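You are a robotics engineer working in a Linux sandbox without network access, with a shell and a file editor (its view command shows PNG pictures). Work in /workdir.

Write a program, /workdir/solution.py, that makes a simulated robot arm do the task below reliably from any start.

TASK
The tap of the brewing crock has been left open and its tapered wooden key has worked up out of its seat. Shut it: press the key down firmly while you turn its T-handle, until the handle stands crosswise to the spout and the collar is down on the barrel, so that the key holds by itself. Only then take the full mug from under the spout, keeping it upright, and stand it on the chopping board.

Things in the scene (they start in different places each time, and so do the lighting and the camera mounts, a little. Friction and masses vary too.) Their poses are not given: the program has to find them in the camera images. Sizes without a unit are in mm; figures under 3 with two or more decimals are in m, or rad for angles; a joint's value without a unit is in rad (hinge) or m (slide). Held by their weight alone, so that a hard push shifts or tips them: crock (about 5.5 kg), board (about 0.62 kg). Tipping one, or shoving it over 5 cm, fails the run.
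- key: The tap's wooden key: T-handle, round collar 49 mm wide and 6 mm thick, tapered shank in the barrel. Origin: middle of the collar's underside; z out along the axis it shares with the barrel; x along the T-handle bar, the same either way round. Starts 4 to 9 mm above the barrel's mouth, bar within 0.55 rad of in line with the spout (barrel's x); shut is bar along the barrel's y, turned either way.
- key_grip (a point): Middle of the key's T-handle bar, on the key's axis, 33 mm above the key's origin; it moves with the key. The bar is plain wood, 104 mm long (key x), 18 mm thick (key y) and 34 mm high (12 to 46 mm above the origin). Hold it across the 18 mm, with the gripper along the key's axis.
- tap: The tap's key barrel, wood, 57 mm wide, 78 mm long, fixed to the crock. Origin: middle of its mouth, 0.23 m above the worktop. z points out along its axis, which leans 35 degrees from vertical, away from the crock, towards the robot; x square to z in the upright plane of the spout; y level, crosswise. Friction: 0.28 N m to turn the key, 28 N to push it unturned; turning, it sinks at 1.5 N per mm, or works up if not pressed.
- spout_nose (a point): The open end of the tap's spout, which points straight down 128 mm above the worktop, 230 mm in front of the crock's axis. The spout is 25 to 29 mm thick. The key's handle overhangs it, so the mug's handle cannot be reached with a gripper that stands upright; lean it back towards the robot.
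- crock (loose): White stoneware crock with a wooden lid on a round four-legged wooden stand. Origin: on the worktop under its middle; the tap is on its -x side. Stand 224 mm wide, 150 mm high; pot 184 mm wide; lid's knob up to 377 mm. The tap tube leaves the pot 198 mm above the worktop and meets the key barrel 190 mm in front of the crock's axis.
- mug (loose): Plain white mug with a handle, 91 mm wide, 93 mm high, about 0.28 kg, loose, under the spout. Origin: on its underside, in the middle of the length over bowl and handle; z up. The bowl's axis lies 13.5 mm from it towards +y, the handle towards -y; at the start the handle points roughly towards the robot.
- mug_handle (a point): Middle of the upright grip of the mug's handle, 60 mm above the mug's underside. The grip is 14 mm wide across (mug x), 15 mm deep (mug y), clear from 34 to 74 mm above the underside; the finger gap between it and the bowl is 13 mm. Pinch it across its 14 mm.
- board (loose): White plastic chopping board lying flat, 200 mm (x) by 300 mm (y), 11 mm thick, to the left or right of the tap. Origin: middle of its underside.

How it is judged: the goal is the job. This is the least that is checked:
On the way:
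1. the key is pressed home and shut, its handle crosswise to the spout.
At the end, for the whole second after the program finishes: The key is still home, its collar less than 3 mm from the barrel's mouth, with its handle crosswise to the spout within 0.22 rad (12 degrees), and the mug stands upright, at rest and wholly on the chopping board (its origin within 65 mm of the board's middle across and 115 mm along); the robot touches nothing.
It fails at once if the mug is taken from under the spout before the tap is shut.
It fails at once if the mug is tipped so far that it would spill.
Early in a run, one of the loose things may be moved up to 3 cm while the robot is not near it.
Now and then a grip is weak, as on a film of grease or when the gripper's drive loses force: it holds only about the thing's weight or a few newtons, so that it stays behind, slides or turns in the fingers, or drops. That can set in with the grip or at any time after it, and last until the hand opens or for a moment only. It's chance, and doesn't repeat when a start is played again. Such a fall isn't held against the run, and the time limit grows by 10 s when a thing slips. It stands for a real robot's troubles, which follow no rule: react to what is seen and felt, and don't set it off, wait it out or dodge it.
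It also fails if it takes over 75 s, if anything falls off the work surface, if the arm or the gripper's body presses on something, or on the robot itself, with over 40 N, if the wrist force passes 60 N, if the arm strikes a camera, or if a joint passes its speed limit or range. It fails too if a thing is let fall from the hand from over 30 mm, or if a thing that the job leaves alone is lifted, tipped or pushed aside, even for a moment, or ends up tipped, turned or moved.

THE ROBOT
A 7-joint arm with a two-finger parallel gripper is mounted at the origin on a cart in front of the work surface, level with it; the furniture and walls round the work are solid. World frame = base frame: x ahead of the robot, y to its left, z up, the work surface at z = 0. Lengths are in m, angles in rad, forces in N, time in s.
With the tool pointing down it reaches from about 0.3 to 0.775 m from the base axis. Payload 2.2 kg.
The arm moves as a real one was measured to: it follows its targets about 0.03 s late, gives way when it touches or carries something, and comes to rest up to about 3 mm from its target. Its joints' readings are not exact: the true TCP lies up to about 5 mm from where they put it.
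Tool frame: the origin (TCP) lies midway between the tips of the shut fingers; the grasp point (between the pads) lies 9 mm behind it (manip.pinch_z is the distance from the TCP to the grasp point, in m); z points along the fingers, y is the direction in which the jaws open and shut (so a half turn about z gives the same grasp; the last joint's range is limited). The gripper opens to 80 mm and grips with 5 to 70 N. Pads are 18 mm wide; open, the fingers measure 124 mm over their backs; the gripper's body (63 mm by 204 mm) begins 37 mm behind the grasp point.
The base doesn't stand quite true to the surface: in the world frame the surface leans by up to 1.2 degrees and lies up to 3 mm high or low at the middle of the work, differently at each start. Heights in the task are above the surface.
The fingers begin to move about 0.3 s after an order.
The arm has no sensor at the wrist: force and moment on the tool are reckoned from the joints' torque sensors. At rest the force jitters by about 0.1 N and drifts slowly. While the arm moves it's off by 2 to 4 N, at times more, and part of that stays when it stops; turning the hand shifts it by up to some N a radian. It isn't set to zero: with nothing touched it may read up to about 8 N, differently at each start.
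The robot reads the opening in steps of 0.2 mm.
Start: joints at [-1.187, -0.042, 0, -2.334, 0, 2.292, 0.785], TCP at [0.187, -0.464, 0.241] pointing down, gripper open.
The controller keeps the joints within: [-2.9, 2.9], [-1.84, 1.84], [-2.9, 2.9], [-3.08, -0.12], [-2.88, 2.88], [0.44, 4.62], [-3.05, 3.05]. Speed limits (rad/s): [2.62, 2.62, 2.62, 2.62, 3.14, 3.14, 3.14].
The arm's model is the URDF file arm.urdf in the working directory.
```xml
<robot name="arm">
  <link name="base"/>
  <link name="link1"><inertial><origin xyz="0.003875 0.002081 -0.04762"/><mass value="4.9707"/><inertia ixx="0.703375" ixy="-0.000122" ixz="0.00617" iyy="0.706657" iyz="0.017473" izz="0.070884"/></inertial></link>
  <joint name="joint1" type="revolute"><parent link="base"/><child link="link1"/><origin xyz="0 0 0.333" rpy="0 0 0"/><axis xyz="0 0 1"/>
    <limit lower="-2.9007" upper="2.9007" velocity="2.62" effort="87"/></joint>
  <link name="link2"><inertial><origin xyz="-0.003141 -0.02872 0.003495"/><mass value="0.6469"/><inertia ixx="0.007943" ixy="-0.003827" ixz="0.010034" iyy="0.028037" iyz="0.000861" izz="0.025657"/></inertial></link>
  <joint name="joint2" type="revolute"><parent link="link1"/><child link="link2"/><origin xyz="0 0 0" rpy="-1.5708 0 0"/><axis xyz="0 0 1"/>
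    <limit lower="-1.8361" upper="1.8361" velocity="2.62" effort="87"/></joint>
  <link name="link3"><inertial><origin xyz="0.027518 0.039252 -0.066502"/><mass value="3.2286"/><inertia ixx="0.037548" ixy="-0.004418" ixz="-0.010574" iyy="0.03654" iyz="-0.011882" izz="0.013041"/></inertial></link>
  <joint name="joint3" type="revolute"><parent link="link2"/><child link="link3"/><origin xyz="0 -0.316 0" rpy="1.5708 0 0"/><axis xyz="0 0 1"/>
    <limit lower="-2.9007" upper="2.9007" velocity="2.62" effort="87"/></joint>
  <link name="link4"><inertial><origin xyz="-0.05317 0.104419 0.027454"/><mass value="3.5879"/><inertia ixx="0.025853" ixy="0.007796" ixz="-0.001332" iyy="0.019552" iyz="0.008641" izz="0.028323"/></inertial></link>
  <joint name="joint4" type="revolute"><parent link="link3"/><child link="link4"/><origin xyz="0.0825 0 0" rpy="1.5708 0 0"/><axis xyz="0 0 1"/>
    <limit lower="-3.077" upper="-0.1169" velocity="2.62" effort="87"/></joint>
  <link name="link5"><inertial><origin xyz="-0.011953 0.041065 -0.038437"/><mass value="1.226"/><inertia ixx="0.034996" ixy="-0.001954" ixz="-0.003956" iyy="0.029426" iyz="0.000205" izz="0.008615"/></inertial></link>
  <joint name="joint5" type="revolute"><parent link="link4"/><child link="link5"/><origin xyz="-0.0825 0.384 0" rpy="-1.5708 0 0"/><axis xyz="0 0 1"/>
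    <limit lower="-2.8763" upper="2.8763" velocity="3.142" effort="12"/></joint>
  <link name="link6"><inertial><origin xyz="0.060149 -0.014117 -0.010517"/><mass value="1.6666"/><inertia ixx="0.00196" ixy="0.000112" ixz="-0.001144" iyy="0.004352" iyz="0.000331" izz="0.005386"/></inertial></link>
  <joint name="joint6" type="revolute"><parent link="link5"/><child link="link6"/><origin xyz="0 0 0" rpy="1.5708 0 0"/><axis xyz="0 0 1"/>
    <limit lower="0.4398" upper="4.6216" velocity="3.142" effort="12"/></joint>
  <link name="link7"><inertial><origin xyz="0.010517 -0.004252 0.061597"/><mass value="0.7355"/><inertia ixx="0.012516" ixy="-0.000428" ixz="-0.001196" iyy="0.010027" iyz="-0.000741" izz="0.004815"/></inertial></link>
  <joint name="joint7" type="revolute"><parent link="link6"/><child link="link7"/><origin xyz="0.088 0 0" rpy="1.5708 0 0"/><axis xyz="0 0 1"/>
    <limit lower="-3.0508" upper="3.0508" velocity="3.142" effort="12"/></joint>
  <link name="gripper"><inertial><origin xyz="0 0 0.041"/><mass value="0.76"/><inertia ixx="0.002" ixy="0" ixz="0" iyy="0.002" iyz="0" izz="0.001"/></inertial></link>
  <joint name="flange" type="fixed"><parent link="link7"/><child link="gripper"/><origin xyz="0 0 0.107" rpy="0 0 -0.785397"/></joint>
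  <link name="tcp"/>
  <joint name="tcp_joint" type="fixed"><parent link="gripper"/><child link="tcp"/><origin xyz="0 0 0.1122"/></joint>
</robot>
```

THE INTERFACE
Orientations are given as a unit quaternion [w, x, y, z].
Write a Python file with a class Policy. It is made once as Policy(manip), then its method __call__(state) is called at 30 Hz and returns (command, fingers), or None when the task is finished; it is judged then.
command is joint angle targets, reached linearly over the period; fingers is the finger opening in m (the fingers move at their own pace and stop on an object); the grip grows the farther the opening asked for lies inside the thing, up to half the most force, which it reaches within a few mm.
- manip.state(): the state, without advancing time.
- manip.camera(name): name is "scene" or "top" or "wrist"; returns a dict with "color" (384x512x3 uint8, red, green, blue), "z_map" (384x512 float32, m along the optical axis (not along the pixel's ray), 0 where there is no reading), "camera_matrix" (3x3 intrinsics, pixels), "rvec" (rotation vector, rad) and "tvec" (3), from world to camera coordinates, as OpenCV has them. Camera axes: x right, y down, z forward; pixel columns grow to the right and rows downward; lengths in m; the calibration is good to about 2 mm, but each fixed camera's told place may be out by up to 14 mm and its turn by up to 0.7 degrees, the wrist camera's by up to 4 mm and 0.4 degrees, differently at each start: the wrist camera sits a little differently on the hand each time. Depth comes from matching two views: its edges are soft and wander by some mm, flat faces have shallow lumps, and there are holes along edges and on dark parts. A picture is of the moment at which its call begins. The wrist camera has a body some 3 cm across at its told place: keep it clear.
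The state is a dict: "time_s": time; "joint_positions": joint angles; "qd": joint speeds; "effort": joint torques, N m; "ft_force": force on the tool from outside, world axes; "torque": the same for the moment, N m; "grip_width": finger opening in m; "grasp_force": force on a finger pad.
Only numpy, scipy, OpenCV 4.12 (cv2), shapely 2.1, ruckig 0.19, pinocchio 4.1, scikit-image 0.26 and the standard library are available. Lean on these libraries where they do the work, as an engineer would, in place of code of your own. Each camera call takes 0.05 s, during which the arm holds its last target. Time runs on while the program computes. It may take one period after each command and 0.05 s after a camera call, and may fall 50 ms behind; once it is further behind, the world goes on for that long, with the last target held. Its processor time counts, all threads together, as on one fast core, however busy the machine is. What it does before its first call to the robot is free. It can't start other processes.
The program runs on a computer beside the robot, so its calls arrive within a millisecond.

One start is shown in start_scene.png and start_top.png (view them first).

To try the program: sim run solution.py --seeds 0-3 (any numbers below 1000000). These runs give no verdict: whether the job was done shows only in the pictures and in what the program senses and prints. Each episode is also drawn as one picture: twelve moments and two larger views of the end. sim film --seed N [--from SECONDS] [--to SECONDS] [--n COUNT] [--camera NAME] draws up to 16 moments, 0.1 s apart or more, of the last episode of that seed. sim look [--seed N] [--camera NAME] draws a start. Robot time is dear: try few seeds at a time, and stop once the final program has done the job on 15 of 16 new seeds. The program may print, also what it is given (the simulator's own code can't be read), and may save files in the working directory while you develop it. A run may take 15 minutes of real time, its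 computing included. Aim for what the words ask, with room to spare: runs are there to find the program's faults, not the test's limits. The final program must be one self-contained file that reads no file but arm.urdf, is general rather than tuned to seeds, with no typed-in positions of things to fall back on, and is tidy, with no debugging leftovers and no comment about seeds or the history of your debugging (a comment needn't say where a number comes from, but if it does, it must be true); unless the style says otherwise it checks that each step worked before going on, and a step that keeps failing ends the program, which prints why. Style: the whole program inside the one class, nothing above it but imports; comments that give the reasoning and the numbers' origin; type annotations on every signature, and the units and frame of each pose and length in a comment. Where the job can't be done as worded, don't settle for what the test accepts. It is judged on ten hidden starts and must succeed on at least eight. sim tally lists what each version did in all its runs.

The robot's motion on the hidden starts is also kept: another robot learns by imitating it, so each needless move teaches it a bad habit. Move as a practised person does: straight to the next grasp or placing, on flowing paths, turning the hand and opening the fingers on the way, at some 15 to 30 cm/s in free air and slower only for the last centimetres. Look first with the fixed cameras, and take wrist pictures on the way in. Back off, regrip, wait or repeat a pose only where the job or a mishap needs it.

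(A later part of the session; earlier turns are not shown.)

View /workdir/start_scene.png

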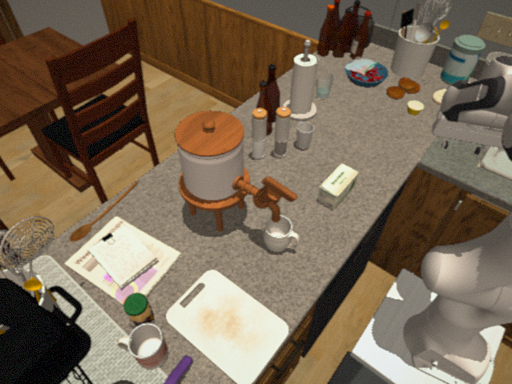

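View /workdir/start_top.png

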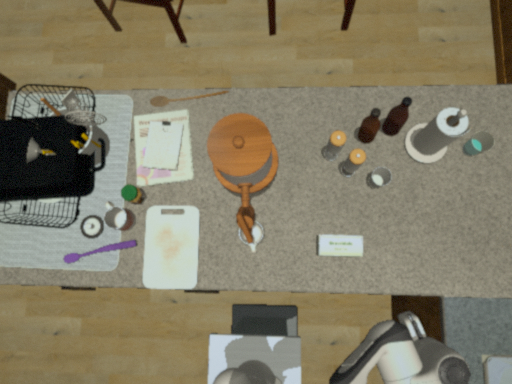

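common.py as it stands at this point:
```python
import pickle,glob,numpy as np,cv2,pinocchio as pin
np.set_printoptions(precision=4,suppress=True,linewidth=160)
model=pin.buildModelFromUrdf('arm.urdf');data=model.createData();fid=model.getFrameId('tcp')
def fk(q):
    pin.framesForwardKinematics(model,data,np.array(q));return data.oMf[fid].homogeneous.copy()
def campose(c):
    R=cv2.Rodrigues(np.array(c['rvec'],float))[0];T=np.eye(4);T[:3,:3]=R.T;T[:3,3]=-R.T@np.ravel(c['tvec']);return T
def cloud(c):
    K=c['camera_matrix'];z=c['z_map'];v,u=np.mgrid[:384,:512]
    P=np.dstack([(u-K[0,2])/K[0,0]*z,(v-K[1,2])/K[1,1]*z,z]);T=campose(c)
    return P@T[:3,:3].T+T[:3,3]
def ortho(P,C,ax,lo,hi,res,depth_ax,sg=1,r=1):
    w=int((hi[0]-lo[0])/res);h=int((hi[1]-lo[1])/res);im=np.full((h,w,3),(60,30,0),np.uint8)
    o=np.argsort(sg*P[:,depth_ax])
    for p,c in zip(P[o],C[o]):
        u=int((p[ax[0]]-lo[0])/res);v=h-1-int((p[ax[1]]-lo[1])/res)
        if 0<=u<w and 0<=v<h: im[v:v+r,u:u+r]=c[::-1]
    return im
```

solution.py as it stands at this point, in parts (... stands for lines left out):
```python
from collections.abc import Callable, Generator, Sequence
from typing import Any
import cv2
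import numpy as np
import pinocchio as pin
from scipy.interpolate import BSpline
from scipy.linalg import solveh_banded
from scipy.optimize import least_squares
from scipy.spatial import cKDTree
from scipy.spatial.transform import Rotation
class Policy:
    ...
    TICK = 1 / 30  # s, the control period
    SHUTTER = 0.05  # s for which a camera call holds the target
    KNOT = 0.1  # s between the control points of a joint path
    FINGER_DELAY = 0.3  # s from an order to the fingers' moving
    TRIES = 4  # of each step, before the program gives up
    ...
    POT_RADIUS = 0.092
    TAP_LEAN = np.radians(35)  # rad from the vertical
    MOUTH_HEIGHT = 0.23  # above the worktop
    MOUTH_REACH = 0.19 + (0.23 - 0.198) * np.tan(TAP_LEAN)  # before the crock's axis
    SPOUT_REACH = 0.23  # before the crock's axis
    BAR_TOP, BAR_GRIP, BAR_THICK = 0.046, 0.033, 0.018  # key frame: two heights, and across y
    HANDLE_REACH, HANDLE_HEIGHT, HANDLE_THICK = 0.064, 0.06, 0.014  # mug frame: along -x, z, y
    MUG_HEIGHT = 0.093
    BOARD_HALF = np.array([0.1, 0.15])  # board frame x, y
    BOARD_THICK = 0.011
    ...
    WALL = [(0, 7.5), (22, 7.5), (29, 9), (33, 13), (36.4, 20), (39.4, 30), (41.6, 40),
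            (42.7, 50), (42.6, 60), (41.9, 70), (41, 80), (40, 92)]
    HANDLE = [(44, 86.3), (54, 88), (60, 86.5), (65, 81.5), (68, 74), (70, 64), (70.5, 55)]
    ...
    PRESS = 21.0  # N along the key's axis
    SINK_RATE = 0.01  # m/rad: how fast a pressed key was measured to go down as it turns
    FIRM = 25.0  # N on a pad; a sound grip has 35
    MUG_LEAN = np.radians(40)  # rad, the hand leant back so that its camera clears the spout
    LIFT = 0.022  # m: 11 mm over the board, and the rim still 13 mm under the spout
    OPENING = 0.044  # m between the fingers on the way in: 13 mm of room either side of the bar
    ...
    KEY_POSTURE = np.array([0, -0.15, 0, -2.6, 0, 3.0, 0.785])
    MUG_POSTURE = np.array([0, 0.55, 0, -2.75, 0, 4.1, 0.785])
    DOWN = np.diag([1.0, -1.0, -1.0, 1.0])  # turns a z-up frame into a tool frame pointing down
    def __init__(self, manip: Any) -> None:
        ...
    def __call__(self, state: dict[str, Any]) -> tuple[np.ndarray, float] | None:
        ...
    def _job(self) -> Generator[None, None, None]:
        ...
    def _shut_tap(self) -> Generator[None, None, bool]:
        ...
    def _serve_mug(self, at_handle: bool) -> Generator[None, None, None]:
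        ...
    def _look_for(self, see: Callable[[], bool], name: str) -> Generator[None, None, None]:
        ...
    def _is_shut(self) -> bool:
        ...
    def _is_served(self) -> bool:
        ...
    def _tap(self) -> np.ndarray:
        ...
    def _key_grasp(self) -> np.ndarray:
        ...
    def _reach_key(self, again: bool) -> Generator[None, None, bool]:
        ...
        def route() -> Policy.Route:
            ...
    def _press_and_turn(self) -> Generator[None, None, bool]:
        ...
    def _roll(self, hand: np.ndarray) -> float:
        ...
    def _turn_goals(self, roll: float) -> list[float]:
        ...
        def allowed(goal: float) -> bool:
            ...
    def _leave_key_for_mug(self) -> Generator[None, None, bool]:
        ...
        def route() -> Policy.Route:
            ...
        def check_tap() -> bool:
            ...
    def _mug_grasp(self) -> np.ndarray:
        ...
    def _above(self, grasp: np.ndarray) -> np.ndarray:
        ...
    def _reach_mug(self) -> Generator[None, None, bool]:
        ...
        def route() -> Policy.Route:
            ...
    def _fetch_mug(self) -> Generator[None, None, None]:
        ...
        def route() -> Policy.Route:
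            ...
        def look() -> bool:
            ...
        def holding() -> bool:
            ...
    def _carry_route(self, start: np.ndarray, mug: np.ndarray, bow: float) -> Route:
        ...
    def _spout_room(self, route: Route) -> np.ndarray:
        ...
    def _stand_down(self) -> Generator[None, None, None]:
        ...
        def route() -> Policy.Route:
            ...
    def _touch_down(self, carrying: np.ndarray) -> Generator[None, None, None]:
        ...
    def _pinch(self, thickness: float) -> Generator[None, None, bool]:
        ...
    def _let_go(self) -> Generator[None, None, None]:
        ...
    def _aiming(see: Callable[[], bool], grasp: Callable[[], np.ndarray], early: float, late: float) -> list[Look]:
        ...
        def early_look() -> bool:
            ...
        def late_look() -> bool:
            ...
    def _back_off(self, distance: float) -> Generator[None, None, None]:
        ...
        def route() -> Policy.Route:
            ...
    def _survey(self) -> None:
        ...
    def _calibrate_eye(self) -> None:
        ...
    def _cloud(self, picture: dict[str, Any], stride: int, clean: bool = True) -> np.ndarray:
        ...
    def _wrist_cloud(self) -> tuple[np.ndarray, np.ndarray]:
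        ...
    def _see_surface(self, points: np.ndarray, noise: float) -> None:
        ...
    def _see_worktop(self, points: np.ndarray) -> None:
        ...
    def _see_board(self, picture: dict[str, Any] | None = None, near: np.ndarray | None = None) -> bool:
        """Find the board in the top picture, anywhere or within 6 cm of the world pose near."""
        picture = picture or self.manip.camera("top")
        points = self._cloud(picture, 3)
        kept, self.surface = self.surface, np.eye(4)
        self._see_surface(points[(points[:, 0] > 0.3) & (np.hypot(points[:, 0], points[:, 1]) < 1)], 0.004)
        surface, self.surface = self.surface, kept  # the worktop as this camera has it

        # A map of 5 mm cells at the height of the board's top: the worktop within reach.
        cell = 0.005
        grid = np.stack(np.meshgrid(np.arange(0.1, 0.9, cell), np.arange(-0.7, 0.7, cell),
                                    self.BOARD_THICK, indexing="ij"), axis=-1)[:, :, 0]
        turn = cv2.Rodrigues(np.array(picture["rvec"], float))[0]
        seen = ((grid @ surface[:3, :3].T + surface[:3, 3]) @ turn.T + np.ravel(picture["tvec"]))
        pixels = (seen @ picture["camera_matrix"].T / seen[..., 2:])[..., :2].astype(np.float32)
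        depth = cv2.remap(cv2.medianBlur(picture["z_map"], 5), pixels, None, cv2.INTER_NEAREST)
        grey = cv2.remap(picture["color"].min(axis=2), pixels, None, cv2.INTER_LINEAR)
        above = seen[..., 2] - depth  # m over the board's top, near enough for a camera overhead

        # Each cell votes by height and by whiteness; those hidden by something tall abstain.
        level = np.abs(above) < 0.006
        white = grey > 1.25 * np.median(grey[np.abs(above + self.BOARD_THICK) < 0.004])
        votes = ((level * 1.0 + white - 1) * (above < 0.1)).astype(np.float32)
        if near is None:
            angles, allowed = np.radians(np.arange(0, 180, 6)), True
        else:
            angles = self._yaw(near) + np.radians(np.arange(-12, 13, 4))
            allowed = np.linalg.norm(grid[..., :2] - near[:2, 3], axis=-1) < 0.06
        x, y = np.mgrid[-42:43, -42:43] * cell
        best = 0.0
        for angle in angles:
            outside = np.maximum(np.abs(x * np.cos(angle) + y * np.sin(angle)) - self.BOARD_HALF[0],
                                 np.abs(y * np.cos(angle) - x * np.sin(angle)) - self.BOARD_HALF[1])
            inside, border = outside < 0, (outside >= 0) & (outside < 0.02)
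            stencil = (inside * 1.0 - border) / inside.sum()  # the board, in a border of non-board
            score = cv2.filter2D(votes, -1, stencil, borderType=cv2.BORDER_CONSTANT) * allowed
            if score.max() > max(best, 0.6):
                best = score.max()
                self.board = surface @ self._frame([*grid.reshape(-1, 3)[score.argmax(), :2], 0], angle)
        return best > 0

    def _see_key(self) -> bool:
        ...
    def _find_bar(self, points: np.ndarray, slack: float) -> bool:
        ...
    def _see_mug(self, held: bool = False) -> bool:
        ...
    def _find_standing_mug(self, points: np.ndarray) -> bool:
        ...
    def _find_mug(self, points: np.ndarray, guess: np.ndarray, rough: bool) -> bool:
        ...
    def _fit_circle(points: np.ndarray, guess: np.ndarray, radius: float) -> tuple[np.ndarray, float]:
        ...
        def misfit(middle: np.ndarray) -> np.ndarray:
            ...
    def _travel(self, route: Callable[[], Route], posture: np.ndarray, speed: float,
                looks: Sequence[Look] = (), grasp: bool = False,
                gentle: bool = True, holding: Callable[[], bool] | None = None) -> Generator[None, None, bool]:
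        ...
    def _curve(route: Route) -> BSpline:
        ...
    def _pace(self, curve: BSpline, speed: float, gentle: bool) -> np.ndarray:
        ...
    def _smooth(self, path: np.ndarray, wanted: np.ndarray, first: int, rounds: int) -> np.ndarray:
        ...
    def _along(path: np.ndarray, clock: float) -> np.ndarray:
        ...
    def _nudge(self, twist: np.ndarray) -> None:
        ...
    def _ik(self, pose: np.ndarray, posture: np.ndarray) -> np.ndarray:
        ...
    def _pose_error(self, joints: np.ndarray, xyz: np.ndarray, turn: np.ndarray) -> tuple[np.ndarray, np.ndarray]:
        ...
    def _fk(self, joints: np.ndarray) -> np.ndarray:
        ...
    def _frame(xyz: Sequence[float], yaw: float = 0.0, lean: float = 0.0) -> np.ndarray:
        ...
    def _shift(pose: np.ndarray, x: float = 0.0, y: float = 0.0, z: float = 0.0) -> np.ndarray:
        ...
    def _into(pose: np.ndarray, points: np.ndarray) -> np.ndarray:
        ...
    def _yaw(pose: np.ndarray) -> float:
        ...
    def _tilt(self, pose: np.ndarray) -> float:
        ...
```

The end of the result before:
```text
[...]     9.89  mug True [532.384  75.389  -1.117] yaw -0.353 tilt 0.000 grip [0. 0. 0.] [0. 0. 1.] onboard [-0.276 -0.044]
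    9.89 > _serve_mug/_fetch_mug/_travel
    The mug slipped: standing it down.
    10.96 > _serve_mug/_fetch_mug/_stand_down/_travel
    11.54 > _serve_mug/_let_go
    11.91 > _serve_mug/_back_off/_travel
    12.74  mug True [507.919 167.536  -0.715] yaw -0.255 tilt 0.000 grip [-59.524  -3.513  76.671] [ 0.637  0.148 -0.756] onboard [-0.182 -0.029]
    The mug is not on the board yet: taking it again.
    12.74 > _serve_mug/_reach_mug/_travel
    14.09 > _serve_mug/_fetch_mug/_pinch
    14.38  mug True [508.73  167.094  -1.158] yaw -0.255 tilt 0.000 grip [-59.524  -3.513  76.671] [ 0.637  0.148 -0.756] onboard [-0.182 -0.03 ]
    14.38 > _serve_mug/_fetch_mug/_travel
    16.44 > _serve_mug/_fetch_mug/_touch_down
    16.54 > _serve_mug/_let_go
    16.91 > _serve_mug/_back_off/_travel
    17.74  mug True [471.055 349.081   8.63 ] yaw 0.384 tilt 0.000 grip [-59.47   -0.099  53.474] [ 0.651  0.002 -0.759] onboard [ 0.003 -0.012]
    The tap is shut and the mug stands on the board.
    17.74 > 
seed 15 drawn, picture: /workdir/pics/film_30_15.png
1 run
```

```bash
cd /workdir; mk(){ (echo "FAULT=$2"; cat fault.py) > $1; }
mk f1.py "('_fetch_mug/_travel',0.72,-0.001,True,9)"; mk f2.py "('_fetch_mug/_travel',0.92,-0.001,True,9)"; mk f3.py "('_press_and_turn',0.0,-0.001,True,9)"
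cat > f4.py <<'E'
exec(open('dev.py').read())
D=Policy
class Policy(D):
    n=0
    def _press_and_turn(s):
        s.n+=1
        if s.n>1: return (yield from super()._press_and_turn())
        r=s._roll(s._fk(s.command));d=s._turn_goals(r)[-1]-r
        for i in range(45):
            s.command[6]-=d/45;yield
        return True
E
for i in 1 2 3 4; do sim run f$i.py --seeds 12 > l$i.txt; done; cat l[1-4].txt | cut -c1-190 | grep -v "_pinch\|_let_go"
```

```text
seed 12: ran (14.65 s, 0.07 s of it while the program computed)
  peaks (forces smoothed over 0.04 s; joint_speed as a share of its limit): {'wrist_N': 28.7, 'joint_speed': 0.59}
  printed:
    data/r_5313609442.pkl
    0.00 > _shut_tap/_reach_key/_travel
    2.83  key True [ 2.025 -0.027  9.186] ang 0.384 crock [0.734 0.046] -0.140 mugyaw -0.14 tube 210.2
    3.15  key True [2.526 0.006 9.076] ang 0.387 crock [0.734 0.046] -0.142 mugyaw -0.14 tube 210.3
    4.30 > _shut_tap/_press_and_turn
    6.10 > _shut_tap/_leave_key_for_mug/_travel
    7.03  key True [1.813 0.005 2.432] ang 1.549 crock [0.733 0.047] -0.143 mugyaw -0.51 tube 210.4
    8.08  mug True [499.766  75.015   0.089] yaw -0.528 tilt 0.000 grip [0. 0. 0.] [0. 0. 1.] onboard [-0.24  -0.025]
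    8.40  mug True [500.042  74.812  -0.225] yaw -0.515 tilt 0.000 grip [0. 0. 0.] [0. 0. 1.] onboard [-0.24  -0.025]
    9.57  mug True [500.236  74.022  -0.275] yaw -0.521 tilt 0.000 grip [0. 0. 0.] [0. 0. 1.] onboard [-0.256 -0.04 ]
    9.57 > _serve_mug/_fetch_mug/_travel
    The mug slipped: standing it down.
    11.22 > _serve_mug/_fetch_mug/_stand_down/_travel
    12.47 > _serve_mug/_back_off/_travel
    13.30  mug True [473.225 306.409  11.047] yaw -0.031 tilt 0.000 grip [-56.137   1.005  65.894] [ 0.643  0.106 -0.758] onboard [-0.024 -0.013]
    The tap is shut and the mug stands on the board.
    13.30 > 
seed 12 drawn, picture: /workdir/pics/film_31_12.png
1 run
seed 12: ran (14.66 s, 0.07 s of it while the program computed)
  peaks (forces smoothed over 0.04 s; joint_speed as a share of its limit): {'wrist_N': 28.71, 'joint_speed': 0.59}
  printed:
    data/r_5330604452.pkl
    0.00 > _shut_tap/_reach_key/_travel
    2.84  key True [ 1.862 -0.027  9.012] ang 0.381 crock [0.734 0.046] -0.140 mugyaw -0.14 tube 210.1
    3.16  key True [2.286 0.009 9.203] ang 0.386 crock [0.734 0.046] -0.143 mugyaw -0.14 tube 210.3
    4.31 > _shut_tap/_press_and_turn
    6.11 > _shut_tap/_leave_key_for_mug/_travel
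    7.04  key True [1.749 0.004 2.531] ang 1.553 crock [0.733 0.047] -0.144 mugyaw -0.51 tube 210.3
    8.09  mug True [499.844  75.05    0.346] yaw -0.520 tilt 0.000 grip [0. 0. 0.] [0. 0. 1.] onboard [-0.24  -0.025]
    8.41  mug True [500.108  74.796   0.081] yaw -0.513 tilt 0.000 grip [0. 0. 0.] [0. 0. 1.] onboard [-0.24  -0.025]
    9.57  mug True [500.335  73.855   0.066] yaw -0.519 tilt 0.000 grip [0. 0. 0.] [0. 0. 1.] onboard [-0.256 -0.035]
    9.57 > _serve_mug/_fetch_mug/_travel
    11.01  mug True [478.726 270.319  10.729] yaw 0.074 tilt 0.052 grip [-57.882   0.02   61.443] [ 0.685  0.011 -0.728] onboard [-0.06  -0.014]
    The mug slipped: standing it down.
    11.22 > _serve_mug/_fetch_mug/_stand_down/_travel
    12.47 > _serve_mug/_back_off/_travel
    13.31  mug True [475.612 306.886  10.905] yaw -0.022 tilt 0.000 grip [-53.663   0.746  66.875] [ 0.637  0.113 -0.763] onboard [-0.023 -0.011]
    The tap is shut and the mug stands on the board.
    13.31 > 
seed 12 drawn, picture: /workdir/pics/film_32_12.png
1 run
seed 12: ran (14.53 s, 0.07 s of it while the program computed)
  peaks (forces smoothed over 0.04 s; joint_speed as a share of its limit): {'wrist_N': 27.86, 'joint_speed': 0.58}
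  printed:
    data/r_5344238922.pkl
    0.00 > _shut_tap/_reach_key/_travel
    2.83  key True [ 2.025 -0.027  9.186] ang 0.384 crock [0.734 0.046] -0.140 mugyaw -0.14 tube 210.2
    3.15  key True [2.526 0.006 9.076] ang 0.387 crock [0.734 0.046] -0.142 mugyaw -0.14 tube 210.3
    4.30 > _shut_tap/_press_and_turn
    6.10 > _shut_tap/_leave_key_for_mug/_travel
    7.00  key True [1.938 0.016 2.468] ang 1.464 crock [0.733 0.047] -0.147 mugyaw -0.52 tube 210.2
    8.12  mug True [499.825  75.077  -0.27 ] yaw -0.522 tilt 0.000 grip [0. 0. 0.] [0. 0. 1.] onboard [-0.24  -0.025]
    8.40  mug True [500.06   74.908  -0.014] yaw -0.513 tilt 0.000 grip [0. 0. 0.] [0. 0. 1.] onboard [-0.24  -0.025]
    9.60  mug True [500.272  73.91    0.233] yaw -0.516 tilt 0.000 grip [0. 0. 0.] [0. 0. 1.] onboard [-0.256 -0.035]
    9.60 > _serve_mug/_fetch_mug/_travel
    12.35 > _serve_mug/_back_off/_travel
    13.18  mug True [476.486 332.414  10.843] yaw 0.280 tilt 0.000 grip [-58.938   0.119  53.542] [ 0.647  0.005 -0.762] onboard [ 0.002 -0.012]
    The tap is shut and the mug stands on the board.
    13.18 > 
seed 12 drawn, picture: /workdir/pics/film_33_12.png
1 run
seed 12: ran (19.77 s, 0.07 s of it while the program computed)
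  peaks (forces smoothed over 0.04 s; joint_speed as a share of its limit): {'wrist_N': 31.12, 'joint_speed': 0.6}
  printed:
    data/r_5359269415.pkl
    0.00 > _shut_tap/_reach_key/_travel
    2.83  key True [ 2.025 -0.027  9.186] ang 0.384 crock [0.734 0.046] -0.140 mugyaw -0.14 tube 210.2
    3.15  key True [2.526 0.006 9.076] ang 0.387 crock [0.734 0.046] -0.142 mugyaw -0.14 tube 210.3
    4.30 > _shut_tap/_press_and_turn
    6.17 > _shut_tap/_leave_key_for_mug/_travel
    7.20  key True [ 1.787 -0.008  8.935] ang 1.548 crock [0.733 0.048] -0.140 mugyaw -0.54 tube 210.2
    7.42  key True [ 1.21  -0.009  9.105] ang 1.550 crock [0.733 0.049] -0.137 mugyaw -0.51 tube 210.1
    The tap is not shut yet: taking the key again.
    7.42 > _shut_tap/_reach_key/_travel
    9.47 > _shut_tap/_press_and_turn/_press_and_turn
    11.27 > _shut_tap/_leave_key_for_mug/_travel
    12.23  key True [1.657 0.019 2.351] ang 1.556 crock [0.733 0.049] -0.143 mugyaw -0.52 tube 210.2
    13.15  mug True [499.996  75.571   0.301] yaw -0.520 tilt 0.000 grip [0. 0. 0.] [0. 0. 1.] onboard [-0.239 -0.025]
    13.47  mug True [500.189  74.912   0.193] yaw -0.520 tilt 0.000 grip [0. 0. 0.] [0. 0. 1.] onboard [-0.24  -0.025]
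    14.67  mug True [500.39   74.033  -0.197] yaw -0.525 tilt 0.000 grip [0. 0. 0.] [0. 0. 1.] onboard [-0.256 -0.04 ]
    14.67 > _serve_mug/_fetch_mug/_travel
    17.05 > _serve_mug/_fetch_mug/_touch_down
    17.58 > _serve_mug/_back_off/_travel
    18.42  mug True [472.176 332.882  11.051] yaw 0.289 tilt 0.000 grip [-58.841   0.059  53.784] [ 0.649  0.002 -0.761] onboard [ 0.003 -0.012]
    The tap is shut and the mug stands on the board.
    18.42 > 
seed 12 drawn, picture: /workdir/pics/film_34_12.png
1 run
```

```bash
cd /workdir; cat > off2.py <<'E'
from common import *
import copy,re
src=open('solution.py').read().replace("        return best > 0\n","        self.best=best\n        return best > 0\n");ns={};exec(src,ns);Policy=ns['Policy']
class M:
    pinch_z=.0088
    def camera(s,n): return s.p[n]
    def state(s): return s.st
rng=np.random.default_rng(0);seen=set()
for f in sorted(glob.glob('data/r_*'))[2:]:
    d=pickle.load(open(f,'rb'));m=M();p=Policy(m);pics=d['pics'];m.p={n:c for n,c,s in pics[:2]};m.st=p.state=pics[0][2];p._survey();b0=p.best
    k=tuple(p.crock[:2,3].round(2))+(round(p._yaw(p.crock),1),)
    if k in seen: continue
    seen.add(k);m.p={'top':[c for n,c,s in pics if n=='top'][1]};bd=p.board;p._see_board(near=p.board);b1=p.best;p.board=bd
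    def snap(): return {k:copy.copy(getattr(p,k)) for k in('surface','crock','key','mug')}
    S=snap();res=[]
    for idx,see,get in((2,p._see_key,lambda:p.key),([i for i,x in enumerate(pics) if x[0]=='top'][1]-2,p._see_mug,lambda:p.mug)):
        n,c,s=pics[idx];m.p={n:c};m.st=s;ok=see();ref=get().copy();S2=snap();bad=0;worst=0
        for t in range(12):
            p.__dict__.update(copy.deepcopy(S if idx==2 else S2));a=t*np.pi/6;dl=np.array([np.cos(a),np.sin(a),0])*.035
            (p.crock if idx==2 else p.mug)[:3,3]+=dl
            if not see(): bad+=1
            else: worst=max(worst,np.linalg.norm(get()[:3,3]-ref[:3,3])*1e3)
        p.__dict__.update(S2);res+=[ok,bad,round(worst,1)]
    print(f,round(b0,2),round(b1,2),res,p.eye_shift*1e3)
E
OMP_NUM_THREADS=1 python off2.py
```

```bash
cd /workdir; cat solution.py; awk 'length>110' solution.py | wc -l
```

```text
data/r_4887970451.pkl 1.1 1.1 [True, 2, np.float64(0.0), True, 0, np.float64(0.0)] [-2.0317 -1.8394 -0.9572]
data/r_4887970454.pkl 1.15 1.17 [True, 2, np.float64(0.0), True, 0, np.float64(0.0)] [ 0.0738 -1.0686  2.3168]
data/r_4887973867.pkl 1.1 0.71 [True, 0, np.float64(0.0), True, 0, np.float64(0.0)] [ 0.323  -0.8329 -2.8926]
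data/r_4887976632.pkl 1.07 1.11 [True, 5, np.float64(0.0), True, 0, np.float64(0.0)] [ 3.743  -1.0521 -0.0262]
data/r_4902393357.pkl 1.06 1.1 [True, 4, np.float64(0.0), True, 0, np.float64(0.0)] [ 0.1915 -2.0579  3.6741]
data/r_4903952915.pkl 1.1 0.95 [True, 4, np.float64(0.0), True, 0, np.float64(0.0)] [0.5302 0.4302 1.493 ]
data/r_5098607438.pkl 1.15 1.12 [True, 2, np.float64(0.0), True, 0, np.float64(0.0)] [1.7487 0.8187 1.0577]
data/r_5098666380.pkl 1.04 0.87 [True, 4, np.float64(0.0), True, 0, np.float64(0.0)] [ 0.6511 -2.3597  1.7737]
data/r_5111825854.pkl 1.09 1.07 [True, 2, np.float64(0.0), True, 0, np.float64(0.0)] [ 3.2152  1.5507 -1.3784]
data/r_5113609976.pkl 1.04 0.62 [True, 0, np.float64(0.0), True, 0, np.float64(0.0)] [ 4.143  -1.4807 -1.2184]
data/r_5222449827.pkl 1.07 0.65 [True, 4, np.float64(0.0), True, 0, np.float64(0.0)] [-0.9811 -0.6655  3.0047]
data/r_5238485966.pkl 1.1 0.0 [True, 4, np.float64(0.0), True, 0, np.float64(0.0)] [ 0.6046 -2.6347  2.4537]
data/r_5255821828.pkl 0.96 1.03 [True, 2, np.float64(0.0), True, 0, np.float64(0.0)] [ 2.1201 -1.7743  1.3521]
data/r_5271735223.pkl 0.98 0.84 [True, 2, np.float64(0.0), True, 0, np.float64(0.0)] [-0.7955  2.523   3.3516]
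```

```text
from collections.abc import Callable, Generator, Sequence
from typing import Any

import cv2
import numpy as np
import pinocchio as pin
from scipy.interpolate import BSpline
from scipy.linalg import solveh_banded
from scipy.optimize import least_squares
from scipy.spatial import cKDTree
from scipy.spatial.transform import Rotation


class Policy:
    """Shut the crock's tap, then stand the mug on the chopping board.

    Units are m, rad, N and s. A pose is a 4x4 matrix in the world (base) frame unless its comment
    names another. The frames in use:
      surface  on the worktop by the base axis, z along the worktop's normal
      crock    on the worktop under the pot, z up, the tap on its -x side
      tap      middle of the barrel's mouth, z out along the key's axis, y level
      key      middle of the collar's underside, z as the tap's, x along the bar
      mug      on the underside, on the bowl's axis, z up, the handle on its -x side
      board    middle of the underside, x across, y along
      tool     the TCP, z along the fingers, y along the jaws' travel, the camera on its +x side

    The job is a generator: each yield hands one period's command to the robot.
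    """

    # A route is a list of (tool pose, care): the control points of a smooth curve. Care runs from
    # 0 (free air, the joints may cut the curve short) to 1 (keep to it exactly).
    Route = list[tuple[np.ndarray, float]]
    # A look is (mark, function). The mark is the way from the route's start, m, or if negative from
    # its end; the function takes a picture there and answers whether to go on.
    Look = tuple[float, Callable[[], bool]]

    TICK = 1 / 30  # s, the control period
    SHUTTER = 0.05  # s for which a camera call holds the target
    KNOT = 0.1  # s between the control points of a joint path
    FINGER_DELAY = 0.3  # s from an order to the fingers' moving
    TRIES = 4  # of each step, before the program gives up

    # Sizes from the task's description, m.
    POT_RADIUS = 0.092
    TAP_LEAN = np.radians(35)  # rad from the vertical
    MOUTH_HEIGHT = 0.23  # above the worktop
    MOUTH_REACH = 0.19 + (0.23 - 0.198) * np.tan(TAP_LEAN)  # before the crock's axis
    SPOUT_REACH = 0.23  # before the crock's axis
    BAR_TOP, BAR_GRIP, BAR_THICK = 0.046, 0.033, 0.018  # key frame: two heights, and across y
    HANDLE_REACH, HANDLE_HEIGHT, HANDLE_THICK = 0.064, 0.06, 0.014  # mug frame: along -x, z, y
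    MUG_HEIGHT = 0.093
    BOARD_HALF = np.array([0.1, 0.15])  # board frame x, y
    BOARD_THICK = 0.011

    # The mug's wall and the outside of its handle, as (radius, height) in mm in the mug frame,
    # measured from wrist depth pictures.
    WALL = [(0, 7.5), (22, 7.5), (29, 9), (33, 13), (36.4, 20), (39.4, 30), (41.6, 40),
            (42.7, 50), (42.6, 60), (41.9, 70), (41, 80), (40, 92)]
    HANDLE = [(44, 86.3), (54, 88), (60, 86.5), (65, 81.5), (68, 74), (70, 64), (70.5, 55)]

    # Sinking a turning key by 9 mm takes 13.5 N; the crock was seen to slide from about 27 N.
    PRESS = 21.0  # N along the key's axis
    SINK_RATE = 0.01  # m/rad: how fast a pressed key was measured to go down as it turns
    FIRM = 25.0  # N on a pad; a sound grip has 35
    MUG_LEAN = np.radians(40)  # rad, the hand leant back so that its camera clears the spout
    LIFT = 0.022  # m: 11 mm over the board, and the rim still 13 mm under the spout
    OPENING = 0.044  # m between the fingers on the way in: 13 mm of room either side of the bar

    # Joint angles, rad, that pick the arm's configuration: elbow up, wrist untwisted. Joint 6 is
    # singular at pi, so the mug is carried with it well beyond that.
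    KEY_POSTURE = np.array([0, -0.15, 0, -2.6, 0, 3.0, 0.785])
    MUG_POSTURE = np.array([0, 0.55, 0, -2.75, 0, 4.1, 0.785])
    DOWN = np.diag([1.0, -1.0, -1.0, 1.0])  # turns a z-up frame into a tool frame pointing down

    def __init__(self, manip: Any) -> None:
        cv2.setNumThreads(1)
        self.manip = manip
        self.model = pin.buildModelFromUrdf("arm.urdf")
        self.data = self.model.createData()
        self.tcp = self.model.getFrameId("tcp")
        self.low = self.model.lowerPositionLimit + 0.07  # rad, with room for overshoot
        self.high = self.model.upperPositionLimit - 0.07

        # The mug's outline every 0.5 mm, with its normals: (radius, height), m, mug frame.
        points, normals = [], []
        for line in (np.array(self.WALL) / 1000, np.array(self.HANDLE) / 1000):
            for a, b in zip(line, line[1:]):
                length = np.linalg.norm(b - a)
                points += list(np.linspace(a, b, int(length / 0.0005)))
                normals += [(b - a)[::-1] * [1, -1] / length] * (len(points) - len(normals))
        self.outline, self.outline_normals = cKDTree(points), np.array(normals)

        self.state: dict[str, Any] = {}
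        self.command = np.zeros(7)  # joint targets, rad
        self.fingers = self.OPENING  # m
        self.eye_shift = np.zeros(3)  # m, tool frame: what the wrist camera's told place is out by
        # World poses, each set from pictures before it is used.
        self.surface, self.crock, self.board, self.mug = (np.eye(4) for _ in range(4))
        self.key = np.eye(4)
        self.gap = self.bar_angle = 0.0  # m from mouth to collar; rad of the bar about the tap's z
        self.grip = np.eye(4)  # the tool's pose in the mug frame while the mug is held
        self.script = self._job()

    def __call__(self, state: dict[str, Any]) -> tuple[np.ndarray, float] | None:
        self.state = state
        try:
            next(self.script)
        except StopIteration:
            return None
        except RuntimeError as why:
            print(f"Stopped: {why}.")
            return None
        return self.command.copy(), self.fingers

    # ---------------------------------------------------------------- the job

    def _job(self) -> Generator[None, None, None]:
        self.command = np.array(self.state["joint_positions"])
        self._survey()
        at_handle = yield from self._shut_tap()
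        yield from self._serve_mug(at_handle)
        print("The tap is shut and the mug stands on the board.")

    def _shut_tap(self) -> Generator[None, None, bool]:
        """Work the key until it is seen to be shut. The check is made on the way to the mug, so the
        answer is whether the hand has got to the mug's handle."""
        for attempt in range(self.TRIES):
            turned = ((yield from self._reach_key(again=attempt > 0))
                      and (yield from self._pinch(self.BAR_THICK))
                      and (yield from self._press_and_turn()))
            yield from self._let_go()
            if turned:
                at_handle = yield from self._leave_key_for_mug()
                if self._is_shut():
                    return at_handle
            else:
                yield from self._back_off(0.06)
            yield from self._look_for(self._see_key, "key")
            if self._is_shut():
                return (yield from self._leave_key_for_mug())
            print("The tap is not shut yet: taking the key again.")
        raise RuntimeError("the tap could not be pressed home and shut")

    def _serve_mug(self, at_handle: bool) -> Generator[None, None, None]:
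        """Carry the mug until, with the hand drawn off it, it is seen standing on the board."""
        for attempt in range(self.TRIES):
            if attempt > 0:
                print("The mug is not on the board yet: taking it again.")
                at_handle = yield from self._reach_mug()
            if at_handle:
                yield from self._fetch_mug()
            yield from self._let_go()
            yield from self._back_off(0.05)
            yield from self._look_for(self._see_mug, "mug")
            if self._is_served():
                return
            if self._tilt(self.mug) > 0.35:
                raise RuntimeError("the mug has fallen over")
        raise RuntimeError("the mug could not be carried to the board")

    def _look_for(self, see: Callable[[], bool], name: str) -> Generator[None, None, None]:
        """Measure a thing with the wrist camera, if need be from a little farther off."""
        if not see():
            yield from self._back_off(0.04)
            if not see():
                raise RuntimeError(f"the {name} is not in sight")

    def _is_shut(self) -> bool:
        """Whether the key was last seen well inside the 3 mm and 0.22 rad that count as shut."""
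        return self.gap < 0.002 and abs(self.bar_angle) > np.pi / 2 - 0.12

    def _is_served(self) -> bool:
        """Whether the mug was last seen upright, at the board's height and well inside it."""
        place = (np.linalg.inv(self.board) @ self._shift(self.mug, x=-0.0135))[:2, 3]  # board frame
        height = (np.linalg.inv(self.surface) @ self.mug)[2, 3]  # m above the worktop
        return bool(np.all(np.abs(place) < [0.035, 0.08]) and self._tilt(self.mug) < 0.07
                    and abs(height - self.BOARD_THICK) < 0.006)

    # ---------------------------------------------------------------- the key

    def _tap(self) -> np.ndarray:
        """World pose of the tap."""
        return self.crock @ self._frame([-self.MOUTH_REACH, 0, self.MOUTH_HEIGHT], 0, self.TAP_LEAN)

    def _key_grasp(self) -> np.ndarray:
        """World pose of the tool with the middle of the bar between its pads."""
        return self._shift(self.key, z=self.BAR_GRIP - self.manip.pinch_z) @ self.DOWN

    def _reach_key(self, again: bool) -> Generator[None, None, bool]:
        """Go to the key in one sweep that ends along its axis, aiming by wrist pictures."""
        start = self._fk(self.command)
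        if again and abs(self.bar_angle) > 1.2 and self.bar_angle * self._roll(start) < 0:
            self.key = self.key @ self._frame([0, 0, 0], np.pi)  # the same bar, the nearer way round

        def route() -> Policy.Route:
            grasp = self._key_grasp()
            if again:
                return [(start, 0.5), (self._shift(grasp, z=-0.05), 0.8), (grasp, 1)]
            # The crest is 15 cm out along the axis, where the camera takes in both pot and key.
            crest = self._shift(grasp, z=-0.15)
            side = crest.copy()
            side[:2, 3] += 0.4 * (start[:2, 3] - crest[:2, 3])
            return [(start, 0), (side, 0), (crest, 0.2), (self._shift(grasp, z=-0.07), 0.9), (grasp, 1)]

        looks = [] if again else self._aiming(self._see_key, self._key_grasp, -0.125, -0.07)
        posture = self.command if again else self.KEY_POSTURE
        return (yield from self._travel(route, posture, 0.3, looks, grasp=True))

    def _press_and_turn(self) -> Generator[None, None, bool]:
        """Turn the key crosswise under a steady push; False if the grip gave way.

        Joint 7 does the turning, since the hand is on the key's axis. The force reading drifts by
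        up to 10 N over a quarter turn, so it is used only at first, to find how far the target must
        lead the hand to press with PRESS; the arm's give then keeps the push up as the key sinks.
        Across the axis the target is held fast, a little down the slope. That steepens the push,
        which so presses the crock onto the worktop rather than along it.
        """
        zero = np.array(self.state["ft_force"])  # N, world: the reading with nothing pressed
        width = self.state["grip_width"]
        slope, _, axis = self._tap()[:3, :3].T  # world directions: up the mouth's face, out of it
        start, anchor = self._fk(self.state["joint_positions"]), self._fk(self.command)[:3, 3]
        roll, speed, rested, pressed = self._roll(start), 0.0, 0, False  # rad, rad/s, periods
        goals = self._turn_goals(roll)
        depth, turned = self.PRESS / 4000, 0.0  # m of lead (the arm gives at 3 to 4.5 N/mm); rad so far

        for tick in range(int(6 / self.TICK)):
            hand = self._fk(self.state["joint_positions"])
            force = self.state["ft_force"] - zero
            sunk = (start[:3, 3] - hand[:3, 3]) @ axis  # m

            # Going deeper than the gap allows means that the pads slide down the bar; jaws prised
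            # apart, or a slack pinch, that the key is left behind.
            if (sunk > max(self.gap, 0) + 0.007 or self.state["grip_width"] > width + 0.003
                    or self.state["grasp_force"] < self.FIRM or np.linalg.norm(force) > 50):
                print("The grip on the key gave way.")
                return False

            # The key works up if it is turned unpressed, so the turn waits until the push is felt.
            pressed = pressed or force @ axis > 0.6 * self.PRESS
            left = goals[0] - roll
            wanted = np.sign(left) * min(1.2, np.sqrt(2 * 3.0 * abs(left))) * pressed
            speed += np.clip(wanted - speed, -5 * self.TICK, 5 * self.TICK)
            turn = np.clip(speed * self.TICK, -abs(left), abs(left))
            roll, turned = roll + turn, turned + abs(turn)
            if abs(left) < 1e-3 and len(goals) > 1:
                goals.pop(0)
                speed = 0.0
            rested = rested + 1 if abs(goals[0] - roll) < 1e-3 else 0
            if rested > 2:
                return True

            if tick > 5 and turned < 0.4:
                depth = np.clip(depth + 0.6e-4 * (self.PRESS - force @ axis), 0.004, 0.01)
            target = self._fk(self.command)[:3, 3]
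            lead = (hand[:3, 3] - target) @ axis  # m
            advance = min(0.5 * (depth - lead), 0.0006 * (tick + 1), 0.0018)
            across = anchor - 0.5 * (lead + advance) * slope - target
            across -= (across @ axis) * axis
            self._nudge(np.r_[0.7 * across - advance * axis, 0.1 * np.cross(hand[:3, 2], -axis)])
            self.command[6] = np.clip(self.command[6] - turn, self.low[6], self.high[6])
            yield
        print("The key would not turn.")
        return False

    def _roll(self, hand: np.ndarray) -> float:
        """Angle, rad, of the x axis of a world tool pose about the tap's z."""
        x = self._tap()[:3, :3].T @ hand[:3, 0]
        return float(np.arctan2(x[1], x[0]))

    def _turn_goals(self, roll: float) -> list[float]:
        """Hand rolls to turn through from this one, rad about the tap's z; the last is crosswise."""
        def allowed(goal: float) -> bool:
            return self.low[6] + 0.1 < self.command[6] - (goal - roll) < self.high[6] - 0.1

        end = np.copysign(np.pi / 2, roll)  # the shorter way, if joint 7 has the room
        end = end if allowed(end) else -end
        # A key sinks only while it turns: one left high but nearly crosswise is worked to and fro.
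        short = self.gap / self.SINK_RATE - abs(end - roll)  # rad
        if short > 0.1:
            return [roll - np.copysign(short / 2 + 0.1, end), end]
        return [end]

    def _leave_key_for_mug(self) -> Generator[None, None, bool]:
        """Draw off the key and swing down to the mug's handle; True on getting there. A picture from
< truncated lines 285-706 >
... seems within 4 degrees of upright is taken to stand flat."""
        if not self._find_mug(points, self.mug, rough=True):
            return False
        if self._tilt(self.mug) < 0.07:
            belly = np.linalg.inv(self.surface) @ self._shift(self.mug, z=self.HANDLE_HEIGHT)
            self.mug = self._shift(self.surface @ self._frame(belly[:3, 3], self._yaw(belly)), z=-self.HANDLE_HEIGHT)
        return True

    def _find_mug(self, points: np.ndarray, guess: np.ndarray, rough: bool) -> bool:
        """Fit the mug's outline to world points, from a world pose that, if rough, may be some cm out."""
        on_top = np.linalg.inv(self.surface)
        pose = on_top @ guess  # surface frame, like the points below
        points = self._into(self.surface, points)
        # Higher than the board, lower than the spout, and short of the crock's legs.
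        points = points[(np.linalg.norm(points[:, :2] - pose[:2, 3], axis=1) < 0.11)
                        & (points[:, 2] > 0.02) & (points[:, 2] < 0.122)]
        if len(points) < 200:
            return False
        if rough:
            top = np.percentile(points[:, 2], 99)
            rim = points[points[:, 2] > top - 0.02, :2]
            middle, _ = self._fit_circle(rim, rim.mean(axis=0), 0.041)
            pose = self._frame([*middle, top + 0.001 - self.MUG_HEIGHT], self._yaw(pose))

        # Point-to-surface ICP; the cut-off narrows as it closes in.
        sample = points[::len(points) // 700 + 1]
        for cut in np.geomspace(0.012, 0.002, 14):
            local = self._into(pose, sample)
            radius = np.hypot(local[:, 0], local[:, 1])
            flat = np.c_[radius, local[:, 2]]
            distance, nearest = self.outline.query(flat)
            normal = self.outline_normals[nearest]
            misfit = np.sum((flat - self.outline.data[nearest]) * normal, axis=1)
            normal = np.c_[normal[:, :1] * local[:, :2] / radius[:, None], normal[:, 1]]
            weight = 1 / (1 + (distance / cut)**2)
            slope = np.c_[normal, np.cross(local, normal)[:, :2]] * weight[:, None]
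            step = np.linalg.solve(slope.T @ slope + np.diag([1, 1, 1, 1e-3, 1e-3]), slope.T @ (misfit * weight))
            pose = pose @ pin.exp6(np.r_[step, 0]).homogeneous
        if np.mean(distance < 0.003) < 0.7:
            return False

        local = self._into(pose, points)
        radius = np.hypot(local[:, 0], local[:, 1])
        handle = local[(radius > 0.05) & (radius < 0.075) & (local[:, 2] > 0.05) & (local[:, 2] < 0.092)]
        if len(handle) < 15:
            return False
        bearings = np.arctan2(-handle[:, 1], -handle[:, 0])
        self.mug = self.surface @ pose @ self._frame([0, 0, 0], np.median(bearings))
        return True

    @staticmethod
    def _fit_circle(points: np.ndarray, guess: np.ndarray, radius: float) -> tuple[np.ndarray, float]:
        """Middle of the circle of this radius through plane points (all m), and the share on it."""
        points = points[::len(points) // 400 + 1]

        def misfit(middle: np.ndarray) -> np.ndarray:
            return np.linalg.norm(points - middle, axis=1) - radius

        for loss, scale in (("soft_l1", 0.004), ("cauchy", 0.001)):
            guess = least_squares(misfit, guess, loss=loss, f_scale=scale, xtol=1e-4, max_nfev=15).x
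        return guess, float(np.mean(np.abs(misfit(guess)) < 0.003))

    # ---------------------------------------------------------------- moving

    def _travel(self, route: Callable[[], Route], posture: np.ndarray, speed: float,
                looks: Sequence[Look] = (), grasp: bool = False,
                gentle: bool = True, holding: Callable[[], bool] | None = None) -> Generator[None, None, bool]:
        """Follow a route at up to speed, m/s, without stopping; False if it had to be broken off.

        After each look the rest of the path is bent to the route as it then
        stands. A look or holding that answers False, or a bump, brakes the arm.
        With grasp, the fingers are told to shut so that they start as the hand arrives.
        """
        curve = self._curve(route())
        shares = self._pace(curve, speed, gentle)
        wanted = curve(shares)
        way = np.r_[0, np.cumsum(np.linalg.norm(np.diff(wanted[:, :3], axis=0), axis=1) + 1e-6)]
        path = self.command + np.outer(way / way[-1], self._ik(route()[-1][0], posture) - self.command)
        path = self._smooth(path, wanted, 1, 30)
        count = len(path)
        due = [(np.interp(mark + way[-1] * (mark < 0), way, np.arange(count)) + 1, look) for mark, look in looks]

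        clock, rate, going = 0.0, 1.0, True  # in knots; the share of full pace
        looked = False
        usual = np.array(self.state["ft_force"])  # N, world: follows the reading's slow drift
        while clock < count + 1:
            force = self.state["ft_force"]
            if np.linalg.norm(force - usual) > 12 and clock > 1:
                print("The hand ran into something.")
                self.command = np.array(self.state["joint_positions"])
                return False
            usual += 0.1 * (force - usual)
            going = going and (holding is None or holding())

            # Ease the pace where a joint would pass half its limit, and to nothing on a brake.
            ahead = np.abs(np.diff(path[max(0, min(int(clock) - 1, count - 2)):int(clock) + 3], axis=0))
            fastest = (ahead / self.KNOT / self.model.velocityLimit).max() + 1e-6
            rate += np.clip(going * min(1, 0.5 / fastest) - rate, -0.17, 0.08)
            if rate <= 0:
                return False

            # A picture holds the target for a moment. Running half of that ahead before it, and
            # catching up the other half after, keeps the speed nearly even if the joints allow it.
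            step = rate * self.TICK / self.KNOT
            looking = going and bool(due) and clock + step >= due[0][0]
            lead = np.clip(0.78 / (fastest * rate) - 1, 0, self.SHUTTER / self.TICK / 2)
            clock += step * (1 + lead * (looking or looked))
            looked = looking
            self.command = self._along(path, clock)
            if grasp and going and not due and (count + 1 - clock) * self.KNOT < self.FINGER_DELAY + 0.1:
                self.fingers = 0.0
            yield

            if looking:
                going = due.pop(0)[1]()
                first = int(clock) + 2  # the first knot that has no bearing on the arm yet
                if going and first < count:
                    fresh = self._curve(route())(shares)
                    fresh[:, 3:7] *= np.sign(np.sum(fresh[:, 3:7] * wanted[:, 3:7], axis=1))[:, None]
                    blend = np.clip((np.arange(count) - first + 1) / min(5, count - first), 0, 1)
                    wanted = wanted + (blend**2 * (3 - 2 * blend))[:, None] * (fresh - wanted)
                    path = self._smooth(path, wanted, first, 10)
        return going

    @staticmethod
    def _curve(route: Route) -> BSpline:
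        """The curve on [0, 1] that a route controls: world position (m), quaternion (xyzw), care."""
        rows: list[np.ndarray] = []
        for pose, care in route:
            quat = Rotation.from_matrix(pose[:3, :3]).as_quat()
            rows.append(np.r_[pose[:3, 3], -quat if rows and quat @ rows[-1][3:7] < 0 else quat, care])
        degree = min(2, len(rows) - 1)
        knots = np.r_[[0] * degree, np.linspace(0, 1, len(rows) - degree + 1), [1] * degree]
        return BSpline(knots, np.array(rows), degree)

    def _pace(self, curve: BSpline, speed: float, gentle: bool) -> np.ndarray:
        """The curve's parameter at every KNOT of time, for a top speed in m/s."""
        shares = np.linspace(0, 1, 400)
        # A radian of turn counts as 15 cm of way; a quaternion changes by half the angle.
        change = np.diff(curve(shares)[:, :7], axis=0) * [1, 1, 1, 0.3, 0.3, 0.3, 0.3]
        step = np.linalg.norm(change, axis=1) + 1e-7
        done = np.cumsum(step) - step / 2
        left = step.sum() - done
        bend = np.linalg.norm(np.gradient(change / step[:, None], axis=0), axis=1) / step  # 1/m
        # Squared speeds: at most 0.8 m/s^2 round bends, 0.6 speeding up and 0.5 slowing down.
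        limit = np.minimum(np.minimum(speed**2, 0.8 / (bend + 1e-6)), np.minimum(1.2 * done, left))
        if gentle:
            limit = np.minimum(limit, (0.025 + 2.5 * left)**2)  # 5 cm/s at 1 cm from the end
        limit = np.minimum.accumulate(limit - 1.2 * done) + 1.2 * done
        pace = np.sqrt(np.minimum.accumulate((limit - left)[::-1])[::-1] + left + 1e-6)
        times = np.r_[0, np.cumsum(step / pace)]
        return np.interp(np.linspace(0, times[-1], max(4, int(times[-1] / self.KNOT) + 2)), times, shares)

    def _smooth(self, path: np.ndarray, wanted: np.ndarray, first: int, rounds: int) -> np.ndarray:
        """Improve a joint path (rad, one row a knot) from knot first on, towards rows of the curve.

        The arm works next to its wrist singularity, where exact tracking would whirl joints 5 and
        7. So Gauss-Newton weighs the pose errors, by their care, against the joints' speeds and
        accelerations over the whole path.
        """
        count, free = len(path), len(path) - first
        at_rest = np.eye(count)[np.r_[0, :count, count - 1]]
        speed, acceleration = np.diff(at_rest, axis=0), np.diff(at_rest, 2, axis=0)
        stiffness = speed.T @ speed + 25 * acceleration.T @ acceleration
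        # At care 0, 5 mm or 6 degrees cost as much as 0.5 rad/s; at care 1, 0.2 mm or 0.1 degree.
        care = wanted[first:, 7:]
        weight = np.repeat(np.hstack([10 * 30**care, 0.5 * 60**care]), 3, axis=1)
        turns = Rotation.from_quat(wanted[:, 3:7]).as_matrix()
        row, col = np.tril_indices(7)
        path = path.copy()
        for _ in range(rounds):
            errors, jacobians = zip(*[self._pose_error(path[k], wanted[k, :3], turns[k])
                                      for k in range(first, count)])
            jacobians = np.array(jacobians) * weight[:, :, None]
            over = (path - np.clip(path, self.low, self.high))[first:]
            slope = (np.einsum("kij,ki->kj", jacobians, np.array(errors) * weight)
                     - (stiffness @ path)[first:] - 1e4 * over)
            band = np.zeros((15, free, 7))  # a knot is tied to two more on either side
            band[row - col, :, col] = (jacobians.transpose(0, 2, 1) @ jacobians)[:, row, col].T
            band[0] += np.diag(stiffness)[first:, None] + 0.3 + 1e4 * (over != 0)
            for lag in (1, 2):
                band[7 * lag, :max(0, free - lag)] = np.diag(stiffness, lag)[first:, None]
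            step = solveh_banded(band.reshape(15, -1), slope.ravel(), lower=True).reshape(free, 7)
            path[first:] += step * min(1, 0.15 / max(np.abs(step).max(), 1e-9))
            if np.abs(step).max() < 1e-3:
                break
        return np.clip(path, self.low - 0.02, self.high + 0.02)

    @staticmethod
    def _along(path: np.ndarray, clock: float) -> np.ndarray:
        """Joint angles, rad, on the path's cubic B-spline, which rests at clock 0 and len + 1."""
        k, t = int(clock), clock % 1
        basis = np.array([(1 - t)**3, 3 * t**3 - 6 * t**2 + 4, -3 * t**3 + 3 * t**2 + 3 * t + 1, t**3])
        return basis @ path[np.clip(np.arange(k - 2, k + 2), 0, len(path) - 1)] / 6

    def _nudge(self, twist: np.ndarray) -> None:
        """Shift the commanded tool pose by a small world twist (m, rad), damped at singularities."""
        jacobian = pin.computeFrameJacobian(self.model, self.data, np.array(self.state["joint_positions"]),
                                            self.tcp, pin.LOCAL_WORLD_ALIGNED)
        weight = np.array([1, 1, 1, 0.3, 0.3, 0.3])
        jacobian = jacobian * weight[:, None]
        step = np.linalg.solve(jacobian.T @ jacobian + 0.04**2 * np.eye(7), jacobian.T @ (twist * weight))
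        self.command = np.clip(self.command + step, self.low - 0.03, self.high + 0.03)

    def _ik(self, pose: np.ndarray, posture: np.ndarray) -> np.ndarray:
        """Joint angles, rad, for a world tool pose, as near to posture as may be."""
        weight = np.array([200.0, 200, 200, 30, 30, 30])
        pull = np.array([1, 0.1, 1, 0.1, 1, 1, 0.1])  # mostly on the joints that have a choice
        joints = posture.copy()
        for _ in range(50):
            error, jacobian = self._pose_error(joints, pose[:3, 3], pose[:3, :3])
            jacobian = jacobian * weight[:, None]
            step = np.linalg.solve(jacobian.T @ jacobian + np.diag(pull + 1),
                                   jacobian.T @ (error * weight) + pull * (posture - joints))
            joints = np.clip(joints + step * min(1, 0.15 / max(np.abs(step).max(), 1e-9)), self.low, self.high)
        return joints

    def _pose_error(self, joints: np.ndarray, xyz: np.ndarray, turn: np.ndarray) -> tuple[np.ndarray, np.ndarray]:
        """World twist (m, rad) from the tool to a world position and rotation, and the Jacobian."""
        jacobian = pin.computeFrameJacobian(self.model, self.data, joints, self.tcp, pin.LOCAL_WORLD_ALIGNED)
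        now = pin.updateFramePlacement(self.model, self.data, self.tcp)
        return np.concatenate([xyz - now.translation, pin.log3(turn @ now.rotation.T)]), jacobian

    def _fk(self, joints: np.ndarray) -> np.ndarray:
        """World pose of the tool at these joint angles, rad."""
        pin.forwardKinematics(self.model, self.data, np.array(joints))
        return pin.updateFramePlacement(self.model, self.data, self.tcp).homogeneous

    # ---------------------------------------------------------------- frames

    @staticmethod
    def _frame(xyz: Sequence[float], yaw: float = 0.0, lean: float = 0.0) -> np.ndarray:
        """Pose at xyz (m, parent frame), turned by yaw about z, its z then leant towards its -x."""
        pose = np.eye(4)
        pose[:3, :3] = pin.rpy.rpyToMatrix(0.0, -float(lean), float(yaw))
        pose[:3, 3] = xyz
        return pose

    @staticmethod
    def _shift(pose: np.ndarray, x: float = 0.0, y: float = 0.0, z: float = 0.0) -> np.ndarray:
        """The pose moved along its own axes, m."""
        moved = pose.copy()
        moved[:3, 3] += pose[:3, :3] @ [x, y, z]
        return moved

    @staticmethod
    def _into(pose: np.ndarray, points: np.ndarray) -> np.ndarray:
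        """Points (m) of the pose's parent frame, in the pose's own frame."""
        return (points - pose[:3, 3]) @ pose[:3, :3]

    @staticmethod
    def _yaw(pose: np.ndarray) -> float:
        """Heading, rad, of the pose's x axis in its parent frame."""
        return float(np.arctan2(pose[1, 0], pose[0, 0]))

    def _tilt(self, pose: np.ndarray) -> float:
        """Angle, rad, between a world pose's z axis and the worktop's normal."""
        return float(np.arccos(min(1.0, pose[:3, 2] @ self.surface[:3, 2])))
11
```

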